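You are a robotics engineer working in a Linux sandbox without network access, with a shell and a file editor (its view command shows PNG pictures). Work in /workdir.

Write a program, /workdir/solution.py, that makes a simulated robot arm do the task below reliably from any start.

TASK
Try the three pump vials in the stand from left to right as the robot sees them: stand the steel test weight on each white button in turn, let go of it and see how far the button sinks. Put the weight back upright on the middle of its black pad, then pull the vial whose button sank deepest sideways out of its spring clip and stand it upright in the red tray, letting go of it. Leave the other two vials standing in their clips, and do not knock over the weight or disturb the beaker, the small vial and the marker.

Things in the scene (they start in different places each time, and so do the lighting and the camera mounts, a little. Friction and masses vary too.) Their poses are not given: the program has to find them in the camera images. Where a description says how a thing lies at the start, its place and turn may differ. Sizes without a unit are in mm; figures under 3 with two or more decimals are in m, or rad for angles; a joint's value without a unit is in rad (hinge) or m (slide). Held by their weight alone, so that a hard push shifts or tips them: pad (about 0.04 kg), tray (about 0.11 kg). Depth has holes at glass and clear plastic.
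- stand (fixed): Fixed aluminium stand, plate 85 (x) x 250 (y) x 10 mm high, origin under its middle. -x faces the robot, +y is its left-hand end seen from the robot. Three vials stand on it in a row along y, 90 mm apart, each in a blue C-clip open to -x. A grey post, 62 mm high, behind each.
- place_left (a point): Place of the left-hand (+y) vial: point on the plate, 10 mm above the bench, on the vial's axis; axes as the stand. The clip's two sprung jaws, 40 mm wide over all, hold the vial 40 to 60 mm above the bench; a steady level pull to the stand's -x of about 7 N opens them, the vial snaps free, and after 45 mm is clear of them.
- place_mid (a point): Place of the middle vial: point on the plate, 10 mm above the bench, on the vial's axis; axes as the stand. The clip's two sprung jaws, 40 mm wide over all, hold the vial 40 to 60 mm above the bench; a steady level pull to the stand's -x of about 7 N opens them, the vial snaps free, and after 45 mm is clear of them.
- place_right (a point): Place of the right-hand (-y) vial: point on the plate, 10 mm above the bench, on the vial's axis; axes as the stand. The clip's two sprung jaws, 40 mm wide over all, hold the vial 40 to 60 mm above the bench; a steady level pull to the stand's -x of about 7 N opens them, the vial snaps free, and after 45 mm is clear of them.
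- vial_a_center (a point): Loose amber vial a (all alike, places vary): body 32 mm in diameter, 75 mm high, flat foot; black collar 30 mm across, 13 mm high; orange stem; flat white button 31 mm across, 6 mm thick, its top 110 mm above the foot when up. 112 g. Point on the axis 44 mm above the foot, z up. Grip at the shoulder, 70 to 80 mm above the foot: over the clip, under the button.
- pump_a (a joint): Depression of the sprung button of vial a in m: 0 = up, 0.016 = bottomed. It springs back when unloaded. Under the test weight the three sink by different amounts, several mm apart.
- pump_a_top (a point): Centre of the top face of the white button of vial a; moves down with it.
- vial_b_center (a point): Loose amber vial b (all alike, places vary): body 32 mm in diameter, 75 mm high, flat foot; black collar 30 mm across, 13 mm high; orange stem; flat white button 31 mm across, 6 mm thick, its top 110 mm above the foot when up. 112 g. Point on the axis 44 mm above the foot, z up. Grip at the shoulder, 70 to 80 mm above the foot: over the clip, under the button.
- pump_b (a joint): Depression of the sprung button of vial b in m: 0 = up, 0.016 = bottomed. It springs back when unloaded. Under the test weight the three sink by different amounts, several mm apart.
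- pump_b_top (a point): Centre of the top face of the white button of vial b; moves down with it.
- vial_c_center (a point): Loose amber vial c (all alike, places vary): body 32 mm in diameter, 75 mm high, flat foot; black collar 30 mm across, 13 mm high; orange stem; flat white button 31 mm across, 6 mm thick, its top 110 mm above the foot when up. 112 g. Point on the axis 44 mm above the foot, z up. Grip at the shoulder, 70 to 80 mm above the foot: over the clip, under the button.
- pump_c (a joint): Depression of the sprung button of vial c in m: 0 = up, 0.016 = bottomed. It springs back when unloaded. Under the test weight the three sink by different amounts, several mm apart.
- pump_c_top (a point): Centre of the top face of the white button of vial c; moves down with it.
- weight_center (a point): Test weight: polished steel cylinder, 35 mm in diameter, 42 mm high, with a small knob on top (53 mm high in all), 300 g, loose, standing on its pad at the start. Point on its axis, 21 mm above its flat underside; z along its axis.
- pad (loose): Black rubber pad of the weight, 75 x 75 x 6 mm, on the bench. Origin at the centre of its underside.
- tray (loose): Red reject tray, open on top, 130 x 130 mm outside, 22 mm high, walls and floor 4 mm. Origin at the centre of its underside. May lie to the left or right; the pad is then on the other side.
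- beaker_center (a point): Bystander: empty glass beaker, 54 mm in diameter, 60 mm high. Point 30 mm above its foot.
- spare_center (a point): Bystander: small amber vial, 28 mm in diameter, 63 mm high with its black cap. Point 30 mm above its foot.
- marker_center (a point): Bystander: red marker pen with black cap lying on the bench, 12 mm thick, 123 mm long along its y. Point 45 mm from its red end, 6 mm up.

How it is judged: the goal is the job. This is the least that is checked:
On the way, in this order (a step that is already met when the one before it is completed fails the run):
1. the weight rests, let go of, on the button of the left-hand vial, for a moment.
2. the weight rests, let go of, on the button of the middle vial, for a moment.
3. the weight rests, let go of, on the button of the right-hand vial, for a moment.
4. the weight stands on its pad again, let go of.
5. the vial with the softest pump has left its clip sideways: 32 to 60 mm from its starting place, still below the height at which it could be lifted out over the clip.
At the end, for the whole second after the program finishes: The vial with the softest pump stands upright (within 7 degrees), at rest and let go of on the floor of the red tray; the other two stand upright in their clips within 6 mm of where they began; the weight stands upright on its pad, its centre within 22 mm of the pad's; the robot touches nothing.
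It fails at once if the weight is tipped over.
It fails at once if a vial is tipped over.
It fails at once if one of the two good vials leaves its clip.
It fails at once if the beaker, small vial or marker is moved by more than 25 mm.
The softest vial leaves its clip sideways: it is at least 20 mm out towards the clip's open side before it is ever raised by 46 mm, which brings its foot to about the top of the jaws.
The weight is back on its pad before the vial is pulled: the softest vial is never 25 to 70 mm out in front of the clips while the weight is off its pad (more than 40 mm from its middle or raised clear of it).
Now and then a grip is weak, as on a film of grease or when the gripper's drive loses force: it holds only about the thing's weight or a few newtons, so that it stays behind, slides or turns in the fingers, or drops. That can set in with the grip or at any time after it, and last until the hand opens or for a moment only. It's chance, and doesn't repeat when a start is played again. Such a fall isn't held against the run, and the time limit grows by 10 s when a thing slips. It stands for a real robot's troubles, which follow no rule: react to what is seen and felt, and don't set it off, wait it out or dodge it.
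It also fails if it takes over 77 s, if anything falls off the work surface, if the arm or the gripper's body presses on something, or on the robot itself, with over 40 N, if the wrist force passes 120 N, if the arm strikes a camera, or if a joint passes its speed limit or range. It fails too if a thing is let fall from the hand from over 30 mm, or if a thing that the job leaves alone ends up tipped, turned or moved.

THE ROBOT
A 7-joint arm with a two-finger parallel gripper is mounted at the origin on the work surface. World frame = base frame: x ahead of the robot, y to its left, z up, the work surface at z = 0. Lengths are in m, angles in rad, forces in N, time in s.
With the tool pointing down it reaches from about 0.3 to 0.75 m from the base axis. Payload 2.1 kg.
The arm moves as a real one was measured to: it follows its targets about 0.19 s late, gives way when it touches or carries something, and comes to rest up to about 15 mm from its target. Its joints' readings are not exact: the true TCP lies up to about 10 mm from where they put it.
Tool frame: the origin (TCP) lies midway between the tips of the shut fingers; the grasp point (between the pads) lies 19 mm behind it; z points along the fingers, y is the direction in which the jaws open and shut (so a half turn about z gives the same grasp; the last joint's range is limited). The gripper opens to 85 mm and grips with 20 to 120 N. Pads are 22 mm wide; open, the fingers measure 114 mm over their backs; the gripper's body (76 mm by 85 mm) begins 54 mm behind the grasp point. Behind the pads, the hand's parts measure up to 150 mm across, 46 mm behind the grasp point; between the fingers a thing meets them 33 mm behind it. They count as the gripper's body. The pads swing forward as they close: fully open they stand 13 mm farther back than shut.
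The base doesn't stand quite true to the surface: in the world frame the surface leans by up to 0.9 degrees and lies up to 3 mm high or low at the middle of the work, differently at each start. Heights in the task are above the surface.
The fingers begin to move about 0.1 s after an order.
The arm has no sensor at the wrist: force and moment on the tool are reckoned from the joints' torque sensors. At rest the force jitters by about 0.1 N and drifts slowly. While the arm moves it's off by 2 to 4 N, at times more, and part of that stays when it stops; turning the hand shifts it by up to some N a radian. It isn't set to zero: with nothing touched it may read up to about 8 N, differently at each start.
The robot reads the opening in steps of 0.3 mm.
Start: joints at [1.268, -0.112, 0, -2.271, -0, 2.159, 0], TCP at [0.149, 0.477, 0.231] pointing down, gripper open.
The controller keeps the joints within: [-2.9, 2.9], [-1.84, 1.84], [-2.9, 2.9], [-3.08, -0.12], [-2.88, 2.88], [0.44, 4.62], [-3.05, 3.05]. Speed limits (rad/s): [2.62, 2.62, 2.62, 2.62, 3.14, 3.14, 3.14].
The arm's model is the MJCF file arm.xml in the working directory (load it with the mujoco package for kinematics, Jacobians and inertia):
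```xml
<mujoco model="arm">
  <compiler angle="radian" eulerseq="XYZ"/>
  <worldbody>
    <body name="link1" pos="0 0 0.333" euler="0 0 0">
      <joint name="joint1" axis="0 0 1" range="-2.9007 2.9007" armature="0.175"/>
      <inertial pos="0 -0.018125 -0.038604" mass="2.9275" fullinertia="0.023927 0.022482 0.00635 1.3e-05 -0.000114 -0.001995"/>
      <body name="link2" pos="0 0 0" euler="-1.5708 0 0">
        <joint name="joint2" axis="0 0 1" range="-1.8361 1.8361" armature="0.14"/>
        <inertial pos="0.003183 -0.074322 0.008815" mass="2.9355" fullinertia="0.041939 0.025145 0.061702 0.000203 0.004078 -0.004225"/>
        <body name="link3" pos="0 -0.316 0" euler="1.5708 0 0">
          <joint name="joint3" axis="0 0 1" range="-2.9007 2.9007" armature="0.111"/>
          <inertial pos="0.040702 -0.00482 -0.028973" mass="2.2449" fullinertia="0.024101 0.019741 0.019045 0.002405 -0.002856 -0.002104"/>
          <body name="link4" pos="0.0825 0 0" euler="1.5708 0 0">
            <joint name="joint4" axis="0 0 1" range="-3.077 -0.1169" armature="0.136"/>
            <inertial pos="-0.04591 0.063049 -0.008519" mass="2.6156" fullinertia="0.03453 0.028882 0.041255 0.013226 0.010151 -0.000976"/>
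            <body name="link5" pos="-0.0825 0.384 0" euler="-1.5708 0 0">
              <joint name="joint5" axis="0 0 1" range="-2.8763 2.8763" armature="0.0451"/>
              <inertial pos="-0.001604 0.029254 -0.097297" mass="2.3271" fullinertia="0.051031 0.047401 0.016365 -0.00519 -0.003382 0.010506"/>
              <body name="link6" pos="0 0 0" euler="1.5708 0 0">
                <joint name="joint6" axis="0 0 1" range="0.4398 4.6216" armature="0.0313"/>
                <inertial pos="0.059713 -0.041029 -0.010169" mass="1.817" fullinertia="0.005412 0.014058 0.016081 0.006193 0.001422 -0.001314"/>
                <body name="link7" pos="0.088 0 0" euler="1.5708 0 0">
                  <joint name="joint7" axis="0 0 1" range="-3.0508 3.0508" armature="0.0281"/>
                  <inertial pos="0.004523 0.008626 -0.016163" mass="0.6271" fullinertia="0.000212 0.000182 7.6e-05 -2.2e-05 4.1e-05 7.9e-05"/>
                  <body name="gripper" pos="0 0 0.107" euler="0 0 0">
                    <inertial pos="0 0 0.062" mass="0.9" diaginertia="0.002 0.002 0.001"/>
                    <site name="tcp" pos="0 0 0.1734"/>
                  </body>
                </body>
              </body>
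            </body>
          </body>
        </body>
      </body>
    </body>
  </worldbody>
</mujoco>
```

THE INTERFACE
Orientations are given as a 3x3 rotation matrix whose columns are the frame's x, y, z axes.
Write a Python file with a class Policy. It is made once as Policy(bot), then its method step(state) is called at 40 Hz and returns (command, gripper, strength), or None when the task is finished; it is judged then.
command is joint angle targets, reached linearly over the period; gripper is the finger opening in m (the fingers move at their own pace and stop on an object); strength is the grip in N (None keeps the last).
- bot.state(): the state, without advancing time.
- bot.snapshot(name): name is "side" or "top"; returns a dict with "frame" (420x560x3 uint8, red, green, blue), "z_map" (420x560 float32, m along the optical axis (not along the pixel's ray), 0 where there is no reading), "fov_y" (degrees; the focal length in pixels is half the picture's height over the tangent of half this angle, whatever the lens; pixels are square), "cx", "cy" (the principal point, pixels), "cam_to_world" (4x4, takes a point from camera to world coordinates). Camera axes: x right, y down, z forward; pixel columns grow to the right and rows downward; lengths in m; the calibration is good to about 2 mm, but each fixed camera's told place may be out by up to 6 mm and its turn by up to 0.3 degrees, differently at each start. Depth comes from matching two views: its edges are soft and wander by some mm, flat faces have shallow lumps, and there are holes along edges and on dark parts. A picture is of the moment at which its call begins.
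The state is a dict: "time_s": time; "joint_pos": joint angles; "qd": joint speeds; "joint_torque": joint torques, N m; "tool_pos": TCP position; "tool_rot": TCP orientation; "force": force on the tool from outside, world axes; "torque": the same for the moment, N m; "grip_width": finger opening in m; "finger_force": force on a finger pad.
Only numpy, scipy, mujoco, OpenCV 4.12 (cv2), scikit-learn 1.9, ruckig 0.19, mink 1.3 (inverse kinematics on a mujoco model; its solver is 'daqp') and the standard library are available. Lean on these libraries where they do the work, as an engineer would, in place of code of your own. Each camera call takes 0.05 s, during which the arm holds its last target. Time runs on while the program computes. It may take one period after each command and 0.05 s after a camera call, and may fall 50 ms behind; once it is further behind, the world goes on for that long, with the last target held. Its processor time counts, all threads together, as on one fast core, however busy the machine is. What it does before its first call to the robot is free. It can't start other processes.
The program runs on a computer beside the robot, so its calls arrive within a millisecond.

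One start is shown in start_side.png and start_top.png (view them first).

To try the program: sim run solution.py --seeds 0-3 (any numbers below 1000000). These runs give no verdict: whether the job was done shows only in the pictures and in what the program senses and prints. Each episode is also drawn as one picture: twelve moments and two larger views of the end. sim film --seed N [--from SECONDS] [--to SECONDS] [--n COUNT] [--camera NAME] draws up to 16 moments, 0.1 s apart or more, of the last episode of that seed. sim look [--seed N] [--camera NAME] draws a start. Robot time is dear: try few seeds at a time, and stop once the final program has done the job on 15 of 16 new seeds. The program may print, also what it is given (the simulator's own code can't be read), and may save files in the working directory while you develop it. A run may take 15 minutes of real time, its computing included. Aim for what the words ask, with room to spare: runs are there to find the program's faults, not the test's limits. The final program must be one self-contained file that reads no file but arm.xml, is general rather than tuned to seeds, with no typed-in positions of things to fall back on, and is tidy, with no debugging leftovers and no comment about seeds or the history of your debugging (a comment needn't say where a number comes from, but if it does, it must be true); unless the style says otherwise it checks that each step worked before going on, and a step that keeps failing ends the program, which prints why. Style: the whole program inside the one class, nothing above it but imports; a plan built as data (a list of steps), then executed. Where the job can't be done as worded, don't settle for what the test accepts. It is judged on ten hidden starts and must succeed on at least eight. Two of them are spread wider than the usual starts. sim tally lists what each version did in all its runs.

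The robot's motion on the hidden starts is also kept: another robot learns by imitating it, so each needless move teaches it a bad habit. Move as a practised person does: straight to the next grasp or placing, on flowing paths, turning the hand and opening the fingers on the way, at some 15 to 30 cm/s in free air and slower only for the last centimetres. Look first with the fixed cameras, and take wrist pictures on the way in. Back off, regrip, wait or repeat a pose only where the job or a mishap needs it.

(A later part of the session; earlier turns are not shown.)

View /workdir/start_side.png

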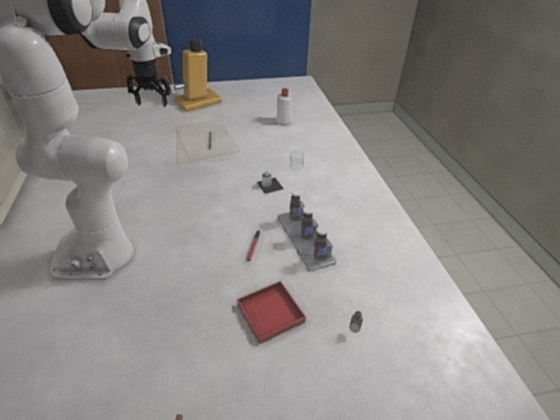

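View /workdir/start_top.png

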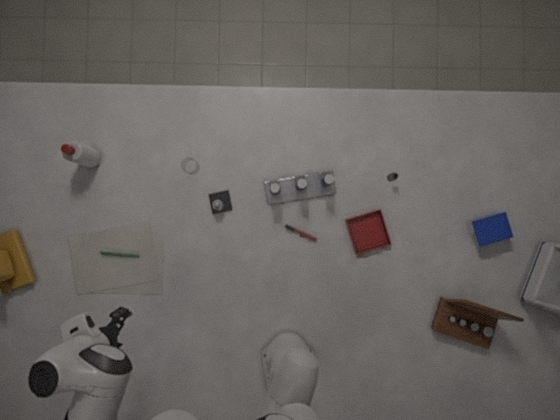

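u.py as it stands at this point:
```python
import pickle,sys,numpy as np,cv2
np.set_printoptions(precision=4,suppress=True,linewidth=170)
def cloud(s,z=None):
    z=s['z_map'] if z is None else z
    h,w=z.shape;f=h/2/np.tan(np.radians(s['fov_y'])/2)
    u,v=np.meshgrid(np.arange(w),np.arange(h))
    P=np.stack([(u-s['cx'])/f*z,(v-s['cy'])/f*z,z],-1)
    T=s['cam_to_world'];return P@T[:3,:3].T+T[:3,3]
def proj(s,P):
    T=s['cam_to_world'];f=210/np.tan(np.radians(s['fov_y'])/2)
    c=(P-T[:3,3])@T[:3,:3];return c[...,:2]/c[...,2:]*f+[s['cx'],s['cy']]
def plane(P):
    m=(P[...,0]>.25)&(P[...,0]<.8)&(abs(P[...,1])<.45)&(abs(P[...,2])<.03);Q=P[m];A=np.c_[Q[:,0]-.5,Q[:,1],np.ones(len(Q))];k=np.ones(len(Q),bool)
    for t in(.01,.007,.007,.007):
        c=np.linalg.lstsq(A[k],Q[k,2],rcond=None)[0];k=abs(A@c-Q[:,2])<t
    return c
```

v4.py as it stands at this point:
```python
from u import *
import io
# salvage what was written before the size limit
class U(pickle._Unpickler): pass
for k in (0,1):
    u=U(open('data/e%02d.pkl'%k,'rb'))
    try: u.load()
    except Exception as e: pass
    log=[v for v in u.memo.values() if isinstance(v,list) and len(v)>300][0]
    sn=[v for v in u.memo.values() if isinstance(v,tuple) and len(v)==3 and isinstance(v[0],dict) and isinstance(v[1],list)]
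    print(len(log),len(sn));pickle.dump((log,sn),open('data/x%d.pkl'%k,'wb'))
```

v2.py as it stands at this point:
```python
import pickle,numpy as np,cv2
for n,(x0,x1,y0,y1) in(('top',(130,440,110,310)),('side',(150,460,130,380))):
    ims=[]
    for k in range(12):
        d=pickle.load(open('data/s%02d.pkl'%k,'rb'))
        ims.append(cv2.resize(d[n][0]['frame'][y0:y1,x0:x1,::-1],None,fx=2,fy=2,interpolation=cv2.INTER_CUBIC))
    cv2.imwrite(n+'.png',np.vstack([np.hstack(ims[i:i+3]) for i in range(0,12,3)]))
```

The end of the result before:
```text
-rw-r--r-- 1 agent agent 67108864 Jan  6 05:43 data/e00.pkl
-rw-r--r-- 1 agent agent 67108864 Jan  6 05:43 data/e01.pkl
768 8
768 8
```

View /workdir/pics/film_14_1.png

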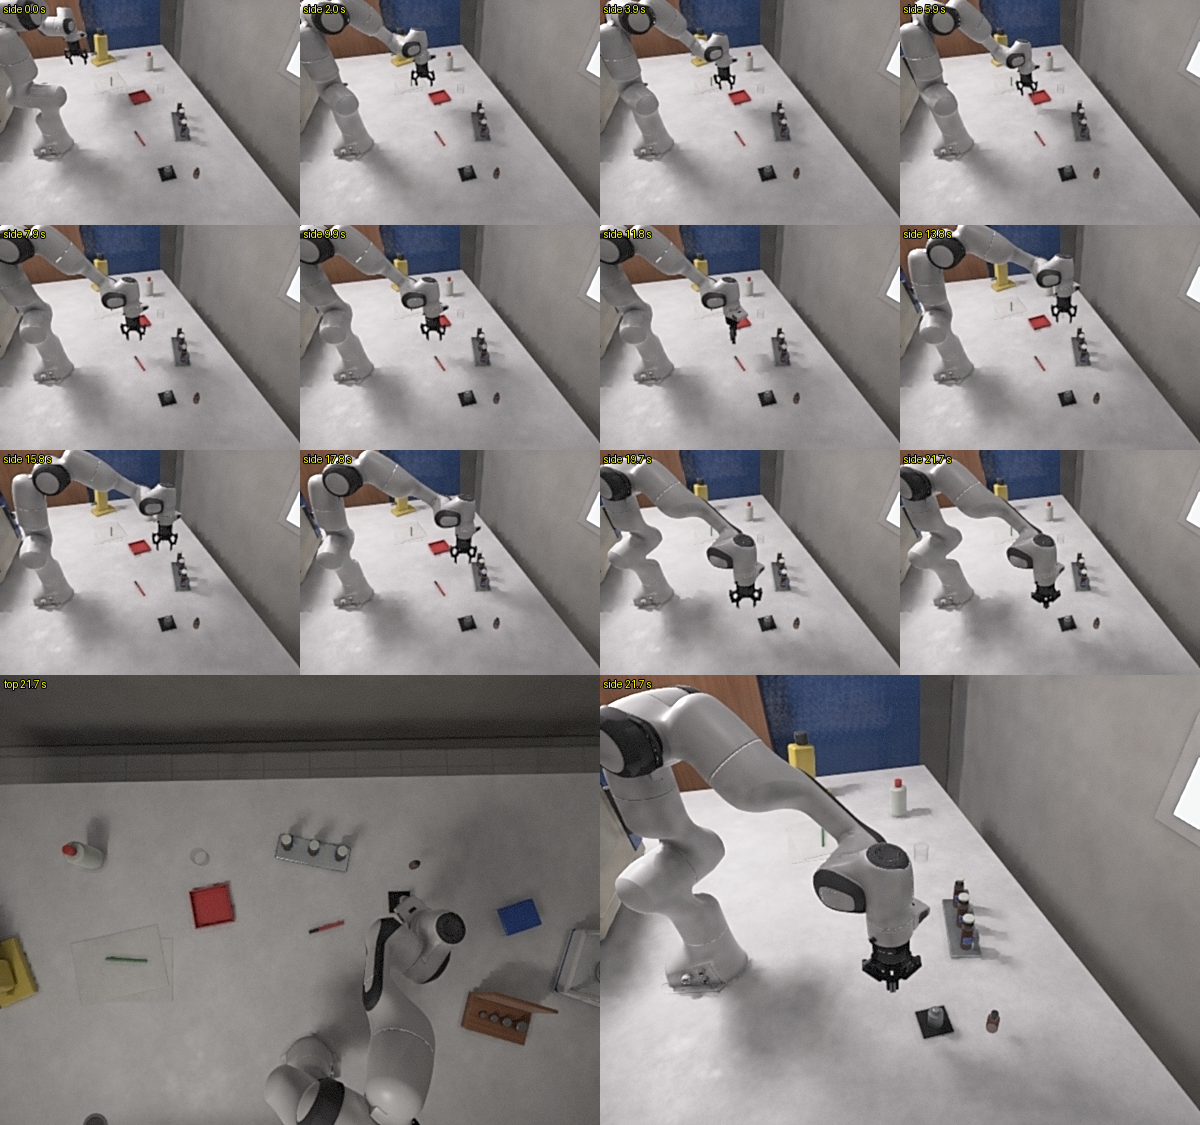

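```bash
cd /workdir; rm data/e0*.pkl; cat > v5.py <<'E'
from u import *
log,sn=pickle.load(open('data/x1.pkl','rb'))
rows=[[],[],[],[]]
for i in (0,2,4,5,7):
    st,S,T=sn[i]
    for j,(s,back) in enumerate(((S,.17),(T,.3))):
        c=proj(s[0],st['tool_pos']-back*st['tool_rot'][:,2]).round().astype(int)
        im=np.mean([a['frame'] for a in s],0).astype(np.uint8)[...,::-1].copy();z=s[0]['z_map']
        d=(st['tool_pos']-back*st['tool_rot'][:,2]-s[0]['cam_to_world'][:3,3])@s[0]['cam_to_world'][:3,2]
        h=cv2.applyColorMap(np.clip((z-d+.2)/.4*255,0,255).astype(np.uint8),cv2.COLORMAP_TURBO);h[z==0]=0
        for k,a in enumerate((im,h)):
            a=cv2.getRectSubPix(a,(95,135 if j==0 else 95),(float(c[0]),float(c[1])));a=cv2.resize(a,None,fx=4,fy=4,interpolation=cv2.INTER_NEAREST if k else cv2.INTER_CUBIC)
            for b in (0,.1734,.2804,.36):
                p=(proj(s[0],st['tool_pos']-b*st['tool_rot'][:,2])-c)*4+np.array(a.shape[1::-1])/2
                cv2.circle(a,tuple(p.astype(int)),2,(0,0,255),-1)
            rows[2*j+k].append(a)
cv2.imwrite('o.png',np.vstack([np.hstack(r) for r in rows]))
t=np.array([l[0]['time_s'] for l in log]);q=np.array([l[0]['joint_pos'] for l in log]);c=np.array([l[1] for l in log]);p=np.array([l[0]['tool_pos'] for l in log]);x=np.array([l[2] for l in log]);F=np.array([l[0]['force'] for l in log])
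for i in range(0,len(t),8): print('%.2f'%t[i],((q[i]-c[i])*1000).round(1),((p[i]-x[i,:3])*1000).round(1),F[i].round(1),round(log[i][0]['grip_width'],4),log[i][3])
E
python v5.py
```

View /workdir/o.png

```text
0.00 [ 0.6 -1.4 -0.6 -2.   0.   2.5  0.6] [-0.  0.  0.] [ 0.7 -1.9 -0. ] 0.0855 0.085
0.45 [11.1  3.4 -0.9  7.   0.  -1.7 10. ] [-4.2  3.6  1.3] [ 0.9 -1.8 -0.2] 0.085 0.085
0.65 [ 53.6  23.1  -2.2  45.1   0.  -20.5  52.3] [-20.3  19.    7.2] [-0.1 -0.7  0.8] 0.085 0.085
0.85 [109.2  47.6  -3.6  90.3   0.  -53.5 104.6] [-39.4  37.9  12.6] [-1.4  0.5 -0.7] 0.085 0.085
1.05 [155.1  44.3  -8.4  97.    0.  -69.  144.8] [-50.4  51.4  15.7] [ 1.6 -1.1 -0.9] 0.085 0.085
1.25 [172.6   8.8 -13.9  63.2   0.  -69.6 158.4] [-52.2  53.7  17.1] [-0.5 -1.2 -0.1] 0.085 0.085
1.45 [151.9 -39.2 -17.1  11.8   0.  -60.1 138.3] [-46.5  43.6  18.2] [ 0.3 -2.5 -0.1] 0.085 0.085
1.65 [104.2 -62.5 -17.4 -21.7   0.  -43.   94.6] [-34.2  26.6  16.8] [ 0.  -3.2  0.8] 0.085 0.085
1.85 [ 51.8 -49.  -17.4 -31.8   0.  -20.   46.4] [-19.7   7.5   8.6] [-0.4 -2.1  0.2] 0.085 0.085
2.05 [ 17.4 -22.4 -17.4 -16.7   0.  -11.8  14. ] [-6.6 -3.8  2.9] [ 1.3 -1.3  0.7] 0.085 0.085
2.25 [ 12.8 -12.4 -16.6  -7.9   0.  -11.5   8.7] [-3.3 -4.   1.8] [-0.9 -1.2 -1.2] 0.085 0.085
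2.45 [ 12.8 -12.2 -14.1  -6.9   0.  -11.5   8.7] [-3.5 -2.8  2.1] [ 0.3 -1.1 -1.2] 0.085 0.085
2.65 [ 12.8 -12.2 -14.   -6.9   0.  -11.5   8.7] [-3.6 -2.7  2.1] [ 0.2 -0.8 -1.1] 0.085 0.085
2.85 [ 12.8 -12.2 -14.   -6.9   0.  -11.5   8.7] [-3.6 -2.7  2.1] [ 0.5 -0.7 -1. ] 0.085 0.085
3.05 [ 12.8 -12.2 -14.   -6.9   0.  -11.5   8.7] [-3.6 -2.7  2.1] [ 0.5 -0.8 -1.1] 0.085 0.06
3.50 [ 12.8 -25.1 -14.   -1.4   0.  -29.9   8.7] [-3.6 -2.7  9. ] [ 0.6 -0.9 -1.1] 0.0729 0.06
3.70 [ 12.8 -57.1 -14.   12.6   0.  -73.    8.7] [-2.1 -1.9 26.5] [-0.7 -3.  -1. ] 0.06 0.06
3.90 [ 12.8 -57.9 -14.   14.8   0.  -73.    8.7] [ 0.2 -0.6 27.7] [ 0.1 -1.1  1.5] 0.06 0.06
4.10 [ 12.8 -19.  -14.    7.5   0.  -32.7   8.7] [-0.3 -1.1  9.3] [ 0.8 -1.4  0.7] 0.06 0.06
4.30 [ 12.8   0.3 -14.    7.4   0.  -18.4   8.7] [-0.6 -1.4  1.1] [ 0.3 -3.6  0.3] 0.06 0.06
4.50 [ 12.8   0.4 -14.    7.4   0.  -17.6   8.7] [-0.5 -1.3  1.1] [ 1.  -3.3  0.7] 0.06 0.06
4.70 [ 12.8   0.4 -14.    7.4   0.  -17.6   8.7] [-0.5 -1.3  1.1] [ 1.  -3.1  0.9] 0.06 0.06
4.90 [ 12.8   0.4 -14.    7.4   0.  -17.6   8.7] [-0.5 -1.3  1.1] [ 1.  -3.1  1. ] 0.06 0.06
5.10 [ 12.8   0.4 -14.    7.4   0.  -17.6   8.7] [-0.5 -1.2  1.1] [ 1.  -3.   1.1] 0.06 0.06
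5.55 [ 27.   11.9 -14.   20.8   0.  -19.5  24.6] [-0.4  6.8  0.5] [ 0.8 -2.9  1.1] 0.06 0.06
5.75 [ 79.   57.9 -14.   71.6   0.  -25.5  80.8] [ 1.6 35.8 -2.7] [ 0.5 -0.5  2.2] 0.06 0.06
5.95 [137.4 108.5 -14.  114.8   0.  -25.1 144.4] [ 5.7 64.1 -8.9] [-0.4 -2.2 -0.6] 0.06 0.06
6.15 [164.4 114.  -14.  108.2   0.  -17.1 176.3] [  9.4  71.6 -11.2] [-0.  -0.9  0.1] 0.06 0.06
6.35 [140.6  80.4 -15.2  69.8   0.   -7.1 152.9] [10.7 56.1 -8.7] [ 0.8 -3.5  1.2] 0.06 0.06
6.55 [ 77.4  45.1 -15.6  37.4   0.   -0.9  85.7] [ 9.1 27.  -5. ] [ 1.1 -2.4  1.2] 0.06 0.06
6.75 [ 21.6  28.2 -15.6  24.8   0.    0.1  23.8] [ 7.3  3.  -2.4] [ 0.4 -3.4 -0.5] 0.06 0.06
6.95 [ 12.2  25.2 -14.9  22.3   0.    0.1  10.5] [ 6.7 -0.7 -2.1] [ 0.9 -3.   0.7] 0.06 0.06
7.15 [ 12.2  25.2 -11.8  22.    0.    0.1  10.5] [ 6.5  0.5 -2.2] [ 0.8 -2.7  0.7] 0.06 0.06
7.35 [ 12.2  25.2 -11.6  22.    0.    0.1  10.5] [ 6.5  0.6 -2.2] [ 0.9 -2.3  0.9] 0.06 0.06
7.55 [ 12.2  25.2 -11.6  22.    0.    0.1  10.5] [ 6.5  0.6 -2.2] [ 0.8 -2.4  1. ] 0.06 0.06
7.75 [ 12.2  25.2 -11.6  22.    0.    0.1  10.5] [ 6.5  0.6 -2.2] [ 0.9 -2.2  1.1] 0.06 0.035
8.20 [ 12.2  25.2 -11.6  21.9   0.    0.1  10.5] [ 6.5  0.6 -2.2] [ 0.8 -2.5  0.8] 0.0468 0.035
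8.40 [ 12.2  25.2 -11.6  21.9   0.    0.1  10.5] [ 6.4  0.6 -2.2] [ 0.8 -2.7  1. ] 0.035 0.035
8.60 [ 12.2  25.2 -11.6  21.9   0.    0.1  10.5] [ 6.4  0.6 -2.2] [ 0.8 -2.8  1. ] 0.035 0.035
8.80 [ 12.2  25.2 -11.6  21.9   0.    0.1  10.5] [ 6.4  0.6 -2.2] [ 0.8 -2.7  0.8] 0.035 0.035
9.00 [ 12.2  25.2 -11.6  21.9   0.    0.1  10.5] [ 6.4  0.6 -2.2] [ 0.8 -2.7  0.9] 0.035 0.035
9.20 [ 12.2  25.2 -11.6  21.9   0.    0.1  10.5] [ 6.4  0.6 -2.2] [ 0.8 -2.7  0.9] 0.035 0.035
9.65 [ 12.2  25.2 -11.6  21.9   0.    0.1   2.6] [ 6.4  0.6 -2.2] [ 0.7 -2.7  1. ] 0.035 0.06
9.85 [ 12.2  25.2 -11.6  21.9   0.    0.1 -98.8] [ 6.4  0.6 -2.2] [ 0.9 -3.3  1.2] 0.0597 0.06
10.05 [  11.6   25.2  -11.6   21.9    0.     0.1 -262.4] [ 6.4  0.4 -2.2] [ 1.3 -1.6  1.2] 0.06 0.06
10.25 [  11.6   25.2  -11.6   21.9    0.     0.1 -388.3] [ 6.4  0.3 -2.3] [ 0.3 -2.3  0.1] 0.06 0.06
10.45 [  11.6   25.2  -11.6   21.9    0.     0.1 -421.5] [ 6.4  0.3 -2.3] [ 0.5  0.1 -0. ] 0.06 0.06
10.65 [  11.6   25.2  -11.6   21.9    0.     0.1 -347.3] [ 6.4  0.3 -2.3] [ 0.1 -3.5  0.8] 0.06 0.06
10.85 [  11.6   25.2  -11.6   21.9    0.     0.1 -200.8] [ 6.4  0.3 -2.3] [ 1.  -3.9  0.2] 0.06 0.06
11.05 [ 11.6  25.2 -11.6  21.9   0.    0.1 -68.4] [ 6.4  0.3 -2.3] [-0.  -3.1 -0.6] 0.06 0.06
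11.25 [ 11.6  25.2 -11.6  21.9   0.    0.1 -26.1] [ 6.4  0.3 -2.3] [ 0.5 -4.1  0.1] 0.06 0.06
11.45 [ 11.6  25.2 -11.6  21.9   0.    0.1 -18.5] [ 6.4  0.3 -2.3] [ 2.  -5.4 -0.2] 0.06 0.06
11.65 [ 11.6  25.2 -11.6  21.9   0.    0.1 -17.1] [ 6.4  0.3 -2.3] [ 2.6 -5.9 -0.2] 0.06 0.06
11.85 [ 11.6  25.2 -11.6  21.9   0.    0.1 -16.9] [ 6.4  0.3 -2.3] [ 2.6 -5.9 -0.3] 0.06 0.06
12.05 [ 11.6  25.2 -11.6  21.9   0.    0.1 -16.8] [ 6.4  0.3 -2.3] [ 2.6 -5.9 -0.3] 0.06 0.06
12.50 [ 11.6  16.9 -11.6   5.4   0.    8.3  24.4] [ 1.6  0.3 -4.4] [ 2.5 -6.  -0.3] 0.06 0.06
12.70 [ 11.6 -19.8 -11.  -64.4   0.   43.9 175.4] [-17.8   0.6 -12.7] [ 1.3 -4.1  0.3] 0.06 0.06
12.90 [  11.6  -83.3  -10.4 -158.     0.    95.2  329.2] [-38.6   0.8 -16.8] [-2.4 -3.7  0.6] 0.06 0.06
13.10 [  11.6 -131.2  -10.3 -215.3    0.   114.5  413.6] [-50.8   0.7 -14.8] [-0.5 -3.9 -0.3] 0.06 0.06
13.30 [  11.6 -138.6  -10.3 -218.5    0.   113.1  391.8] [-48.3   0.6 -10.4] [ 0.5 -4.2  1.8] 0.06 0.06
13.50 [  11.6 -107.2  -10.3 -166.5    0.    90.5  273.9] [-33.2   0.6  -5. ] [ 0.2 -3.6  1.4] 0.06 0.06
13.70 [ 11.6 -55.4 -10.3 -83.7   0.   55.8 120.5] [-13.    0.6  -0.1] [ 1.  -2.7 -0.9] 0.06 0.06
13.90 [ 11.6 -19.8 -10.3 -31.3   0.   35.6  33.9] [-0.7  0.6  0.9] [-0.5 -2.2 -0.5] 0.06 0.06
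14.10 [ 11.6 -11.4 -10.3 -22.    0.   32.6  15.8] [ 1.3  0.6 -0.2] [ 1.7 -1.8 -1.3] 0.06 0.06
14.30 [ 11.6 -11.3 -10.3 -21.5   0.   32.   12.7] [ 1.3  0.6 -0.1] [ 0.2 -2.8 -0.6] 0.06 0.06
14.50 [ 11.6 -11.3 -10.3 -21.3   0.   31.8  12.1] [ 1.3  0.6 -0. ] [ 0.2 -3.2 -0.8] 0.06 0.06
14.70 [ 11.6 -11.3 -10.3 -21.3   0.   31.8  12. ] [ 1.3  0.6 -0. ] [ 0.2 -3.1 -1. ] 0.06 0.06
15.15 [ 11.6 -12.8 -10.3 -19.8   0.   28.9  12. ] [1.3 0.6 1.3] [ 0.3 -3.2 -1.1] 0.06 0.06
15.35 [ 11.6 -23.9 -10.3  -8.5   0.    5.5  12. ] [ 1.2  0.6 11. ] [-0.1 -4.1 -0.1] 0.06 0.06
15.55 [ 11.6 -22.9 -10.3  -0.1   0.  -12.8  12. ] [-0.3  0.6 12.5] [ 0.3 -2.3  2. ] 0.06 0.06
15.75 [ 11.6  -8.  -10.3   0.2   0.  -13.6  11.9] [-2.5  0.5  3.7] [ 0.1 -1.9 -0.1] 0.06 0.06
15.95 [ 11.6  -4.5 -10.3   0.2   0.  -13.6  11.9] [-3.   0.5  1.6] [-0.3 -0.2  0.9] 0.06 0.06
16.15 [ 11.6  -4.5 -10.3   0.2   0.  -13.6  11.9] [-3.   0.5  1.6] [-0.2 -0.4  0.6] 0.06 0.06
16.35 [ 11.6  -4.5 -10.3   0.2   0.  -13.6  11.9] [-3.   0.5  1.6] [-0.1 -0.8  0.6] 0.06 0.06
16.55 [ 11.6  -4.5 -10.3   0.2   0.  -13.6  11.9] [-3.   0.5  1.6] [-0.  -0.5  0.5] 0.06 0.06
17.00 [ 12.7  -3.6 -10.3   1.9   0.  -14.3  13.3] [-2.6  1.2  1.7] [ 0.1 -1.2  0.3] 0.06 0.06
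17.20 [ 27.8   9.4 -10.3  25.5   0.  -25.   32. ] [ 2.9 10.2  3.6] [ 0.4 -0.6  0.1] 0.06 0.06
17.40 [ 58.9  41.7 -10.3  81.6   0.  -50.2  70.1] [17.  27.8  7.2] [ 0.5 -1.   0.6] 0.06 0.06
17.60 [ 92.5  77.7 -10.3 130.7   0.  -66.5 112.8] [33.  43.9  6.6] [ 0.2 -0.4  0.3] 0.06 0.06
17.80 [119.5  86.3 -10.4 142.7   0.  -72.6 147.9] [43.  53.2  6.8] [ 0.6 -1.6 -1.3] 0.06 0.06
18.00 [132.8  67.6 -11.1 120.2   0.  -69.5 164.9] [44.8 54.2  8.1] [ 1.8 -1.4  0.2] 0.06 0.06
18.20 [125.6  38.8 -12.2  80.6   0.  -58.6 156. ] [39.  47.4  7.8] [ 0.1 -3.7  0.4] 0.06 0.06
18.40 [ 98.1  17.6 -12.7  46.    0.  -44.9 122.4] [28.  34.7  5.6] [ 0.5 -3.4 -0.3] 0.06 0.06
18.60 [ 59.9   6.9 -12.7  25.7   0.  -34.5  75.3] [15.  19.   3.8] [ 0.  -4.1 -0.6] 0.06 0.06
18.80 [ 26.5   3.2 -12.7  18.    0.  -29.1  32.4] [4.3 5.4 3. ] [ 1.5 -0.9 -0.1] 0.06 0.06
19.00 [ 14.4   3.2 -12.7  16.7   0.  -27.3  14.2] [0.6 0.3 2.7] [-0.3 -3.5 -1.4] 0.06 0.06
19.20 [ 14.4   3.2 -11.2  16.7   0.  -27.1  13.3] [1.1 1.  2.7] [ 1.  -3.3 -2.1] 0.06 0.06
19.40 [ 14.4   3.2 -10.8  16.7   0.  -27.1  13.3] [1.2 1.2 2.7] [ 1.2 -2.9 -1.7] 0.06 0.06
19.60 [ 14.4   3.2 -10.8  16.7   0.  -27.1  13.3] [1.2 1.2 2.7] [ 1.2 -2.6 -1.9] 0.06 0.06
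19.80 [ 14.4   3.1 -10.8  16.7   0.  -27.1  13.3] [1.2 1.2 2.7] [ 1.1 -2.6 -2. ] 0.06 0.06
20.25 [ 14.4   3.2 -10.7  16.7   0.  -27.1  13.3] [1.2 1.2 2.7] [ 1.2 -2.6 -2. ] 0.06 0
20.45 [ 14.4   3.2 -10.8  16.7   0.  -27.1  13.3] [1.2 1.1 2.7] [ 1.2 -2.6 -2.1] 0.0319 0
20.65 [ 14.4   3.2 -10.8  16.7   0.  -27.1  13.3] [1.2 1.1 2.7] [ 1.2 -2.6 -2. ] 0.0017 0
20.85 [ 14.4   3.2 -10.8  16.7   0.  -27.1  13.3] [1.2 1.2 2.7] [ 1.2 -2.6 -1.9] 0.0 0
21.05 [ 14.4   3.2 -10.8  16.7   0.  -27.1  13.3] [1.2 1.2 2.7] [ 1.1 -2.7 -1.9] 0.0 0
21.25 [ 14.4   3.2 -10.8  16.7   0.  -27.1  13.3] [1.2 1.2 2.7] [ 1.1 -2.7 -1.7] 0.0 0
```

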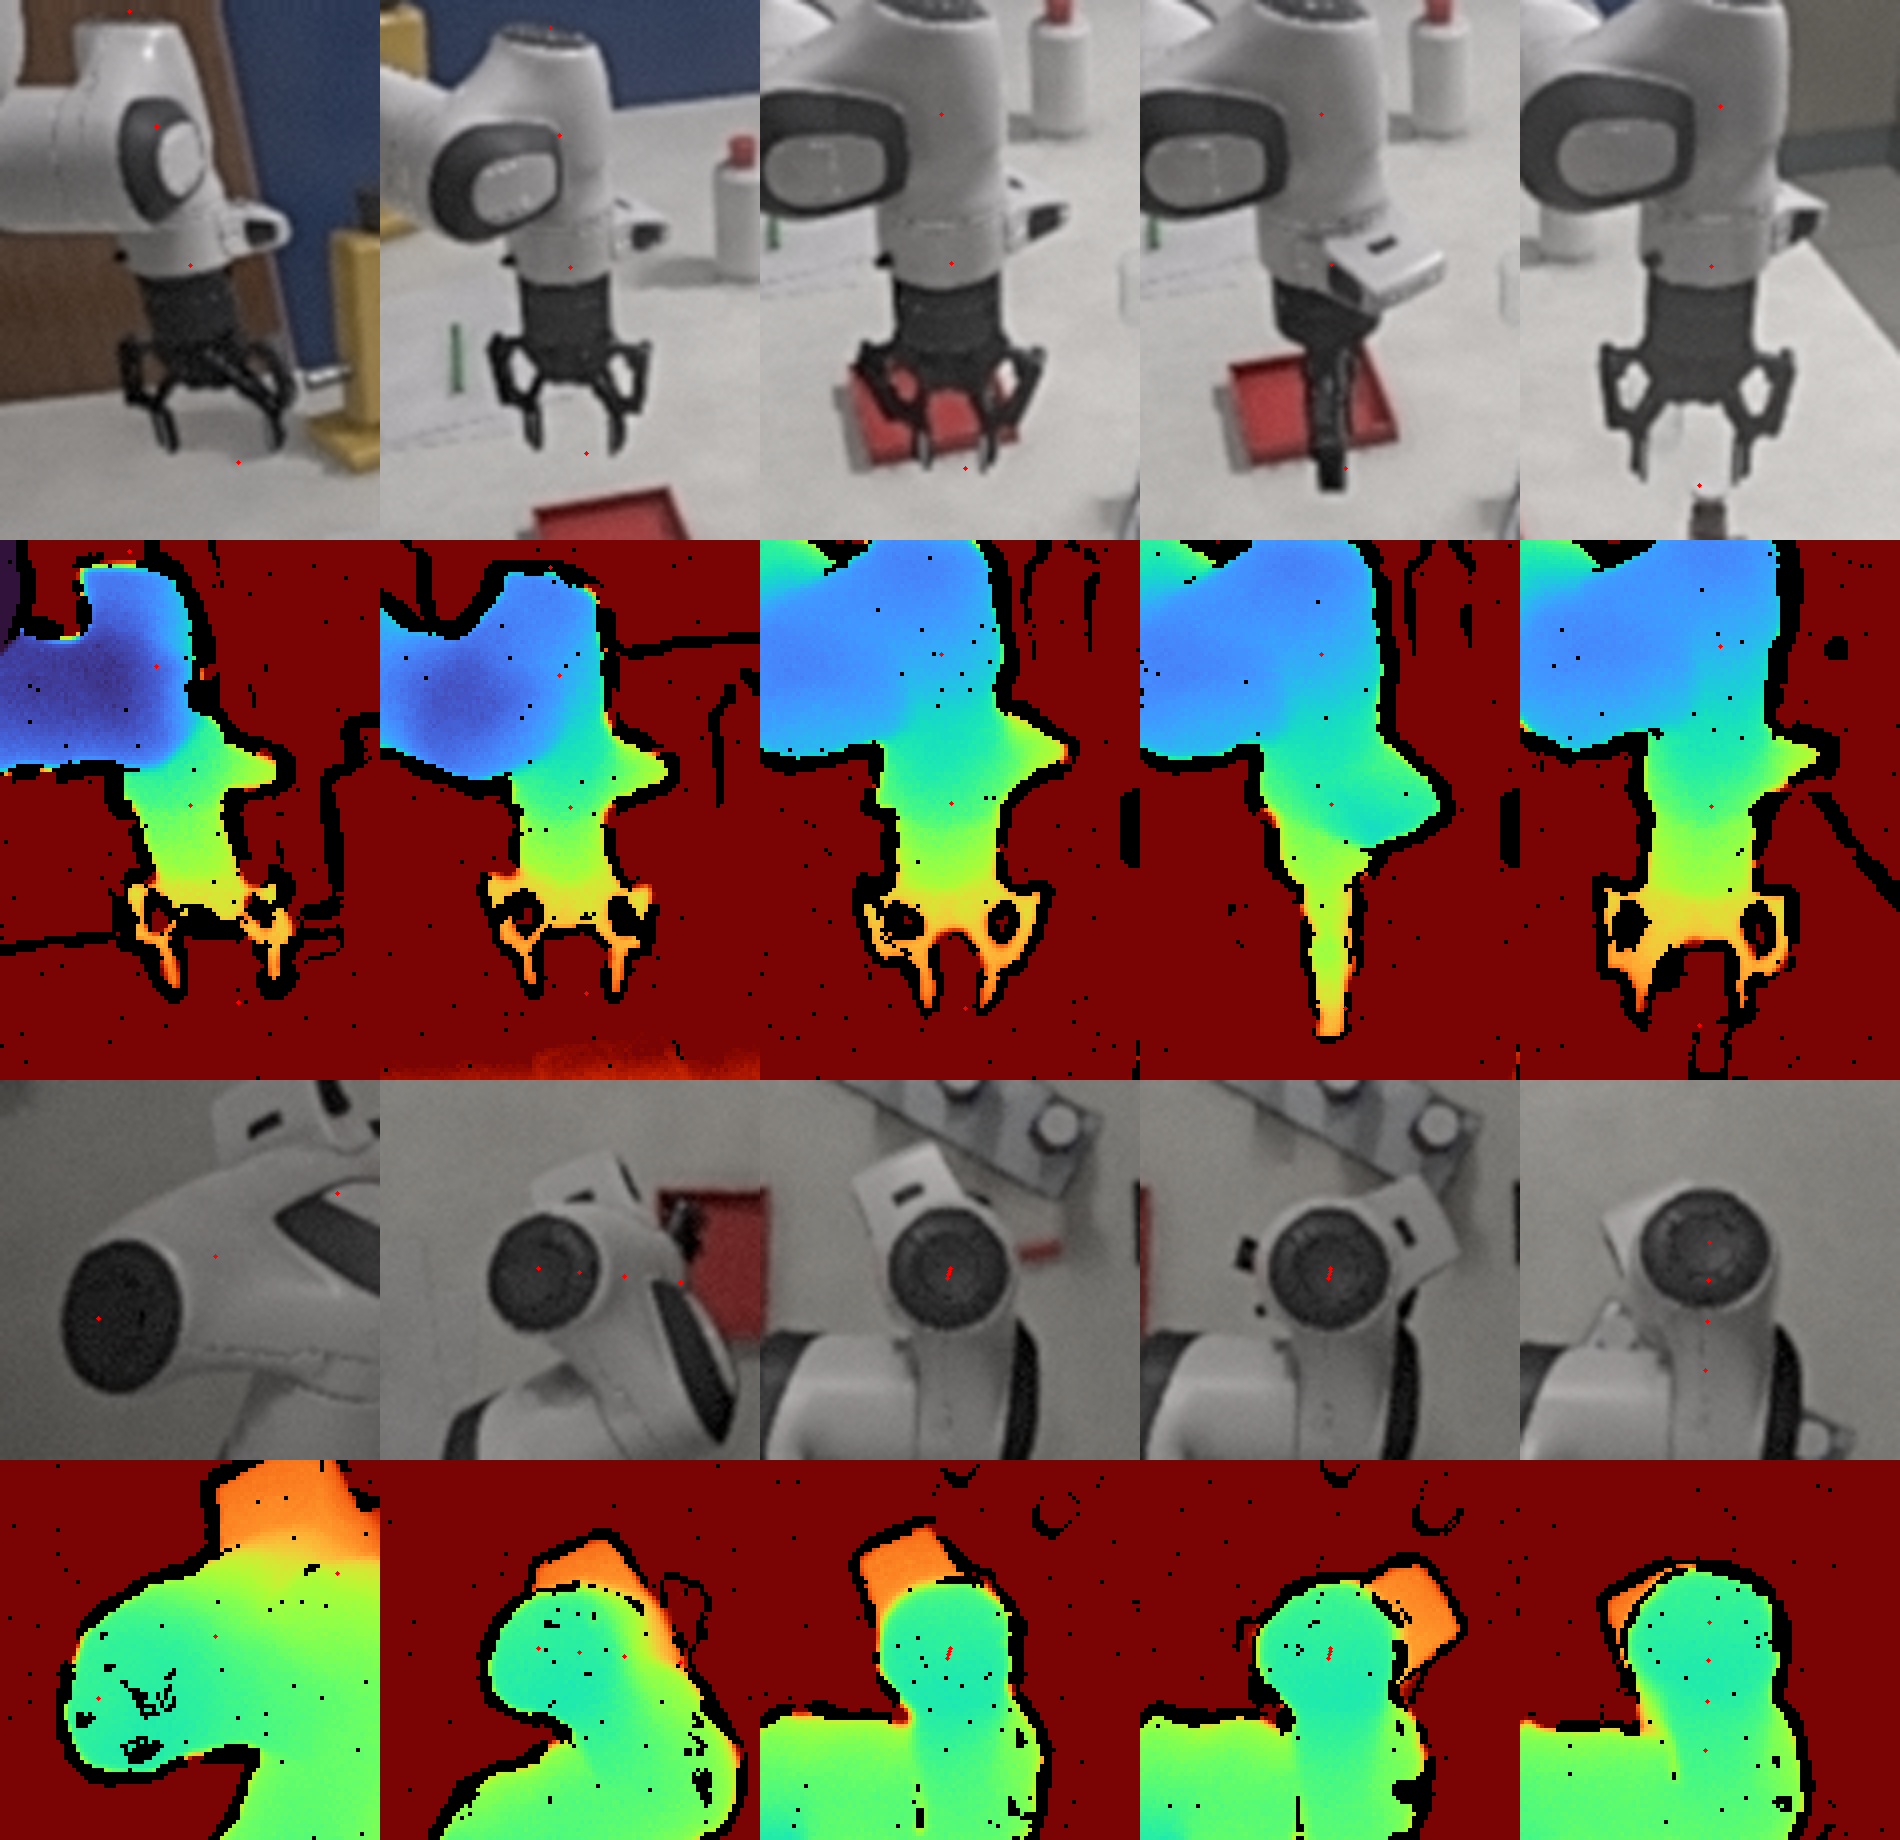

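```bash
cd /workdir; cat > v6.py <<'E'
from u import *
rows=[];ims=[]
for k,idx in((1,(2,3,4,7)),(0,(1,3,4,6))):
  log,sn=pickle.load(open('data/x%d.pkl'%k,'rb'));r=[]
  for i in idx:
    st,S,T=sn[i];im=np.mean([a['frame'] for a in S],0).astype(np.uint8)[...,::-1].copy()
    y,z=np.meshgrid(np.arange(-90,90,.4),np.arange(-210,30,.4))
    P=st['tool_pos']+(y[...,None]*st['tool_rot'][:,1]+z[...,None]*st['tool_rot'][:,2])/1000
    uv=proj(S[0],P).astype(np.float32);a=cv2.remap(im,uv[...,0],uv[...,1],cv2.INTER_CUBIC)
    a=(255*(a/255.)**.6).astype(np.uint8)
    for g in range(0,600,50): a[g+25,::5]=(0,0,255)
    for g in range(25,450,50): a[::5,g]=(0,0,255)
    r.append(a)
  rows.append(np.hstack(r))
cv2.imwrite('o.png',np.vstack(rows))
rows=[]
for k in range(12):
    d=pickle.load(open('data/s%02d.pkl'%k,'rb'));s=d['side'][0];P=cloud(s);m=(P[...,2]>.09)&(P[...,2]<.14)&(P[...,0]>.4)&(P[...,0]<.8)&(abs(P[...,1])<.25)&(s['z_map']>0)
    v,u=np.nonzero(m);im=np.mean([a['frame'] for a in d['side'][:3]],0).astype(np.uint8)[...,::-1].copy()
    rows.append(cv2.resize(cv2.getRectSubPix(im,(61,81),(round(u.mean()),round(v.mean())+8)),None,fx=7,fy=7,interpolation=cv2.INTER_CUBIC))
cv2.imwrite('o2.png',np.vstack([np.hstack(rows[i:i+4]) for i in (0,4,8)]))
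E
python v6.py
cat > ident.py <<'E'
from u import *
import mujoco
from scipy.optimize import least_squares
m=mujoco.MjModel.from_xml_path('arm.xml');d=mujoco.MjData(m)
for k in (0,1):
  log,sn=pickle.load(open('data/x%d.pkl'%k,'rb'))
  t=np.array([l[0]['time_s'] for l in log]);q=np.array([l[0]['joint_pos'] for l in log]);qd=np.array([l[0]['qd'] for l in log]);c=np.array([l[1] for l in log])
  qdd=np.gradient(qd,t,axis=0);Js=[];Ms=[]
  for i in range(len(t)):
    d.qpos[:]=q[i];mujoco.mj_forward(m,d);J=np.zeros((6,7));mujoco.mj_jacSite(m,d,J[:3],J[3:],0);J2=np.zeros((6,7));mujoco.mj_jacBody(m,d,J2[:3],J2[3:],m.nbody-1);Js.append(J2);M=np.zeros(7);mujoco.mj_mulM(m,d,M,qdd[i].copy());Ms.append(M)
  Js=np.array(Js);Ms=np.array(Ms)
  Kq=np.array([40,30,50,25,35,25,10.]);Dq=np.array([4,6,5,5,3,2,1.]);Kx=np.array([750,750,750,15,15,15.]);Dx=np.array([37,37,37,2,2,2.])
  mv=abs(qd)>.02
  def res(p):
    cc=np.stack([np.interp(t-p[0],t+.025,c[:,j]) for j in range(7)],1);e=cc-q
    tau=p[1]*Kq*e-p[2]*Dq*qd+np.einsum('nij,ni->nj',Js,np.repeat(p[[3,19]],3)*Kx*np.einsum('nij,nj->ni',Js,e)-p[4]*Dx*np.einsum('nij,nj->ni',Js,qd))
    return (tau-Ms-p[5:12]*np.sign(qd)-p[12:19])[mv]
  r=least_squares(res,np.r_[.03,1,1,1,1,np.ones(7)*.5,np.zeros(7),1],loss='soft_l1',f_scale=.1);print(r.x,np.std(r.fun))
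E
python ident.py
```

View /workdir/o.png

View /workdir/o2.png

```text
[ 0.0546  0.8792  1.0937  0.5052  1.0583 -1.4273  1.0028  0.2094  0.6657  1.1544  0.6579  0.3437 -2.3862 -0.1616  0.4191 -0.4398 -0.6057 -0.2244  0.0488  0.9445] 0.13400765844888124
[ 0.0545  0.8753  1.0877  0.504   1.0575 -0.0871  1.0069  0.1821  0.6592 -0.0344  0.656   0.3429 -1.0475 -0.1597  0.4001 -0.4409 -0.3617 -0.2241  0.0487  0.9426] 0.13165795097594557
```

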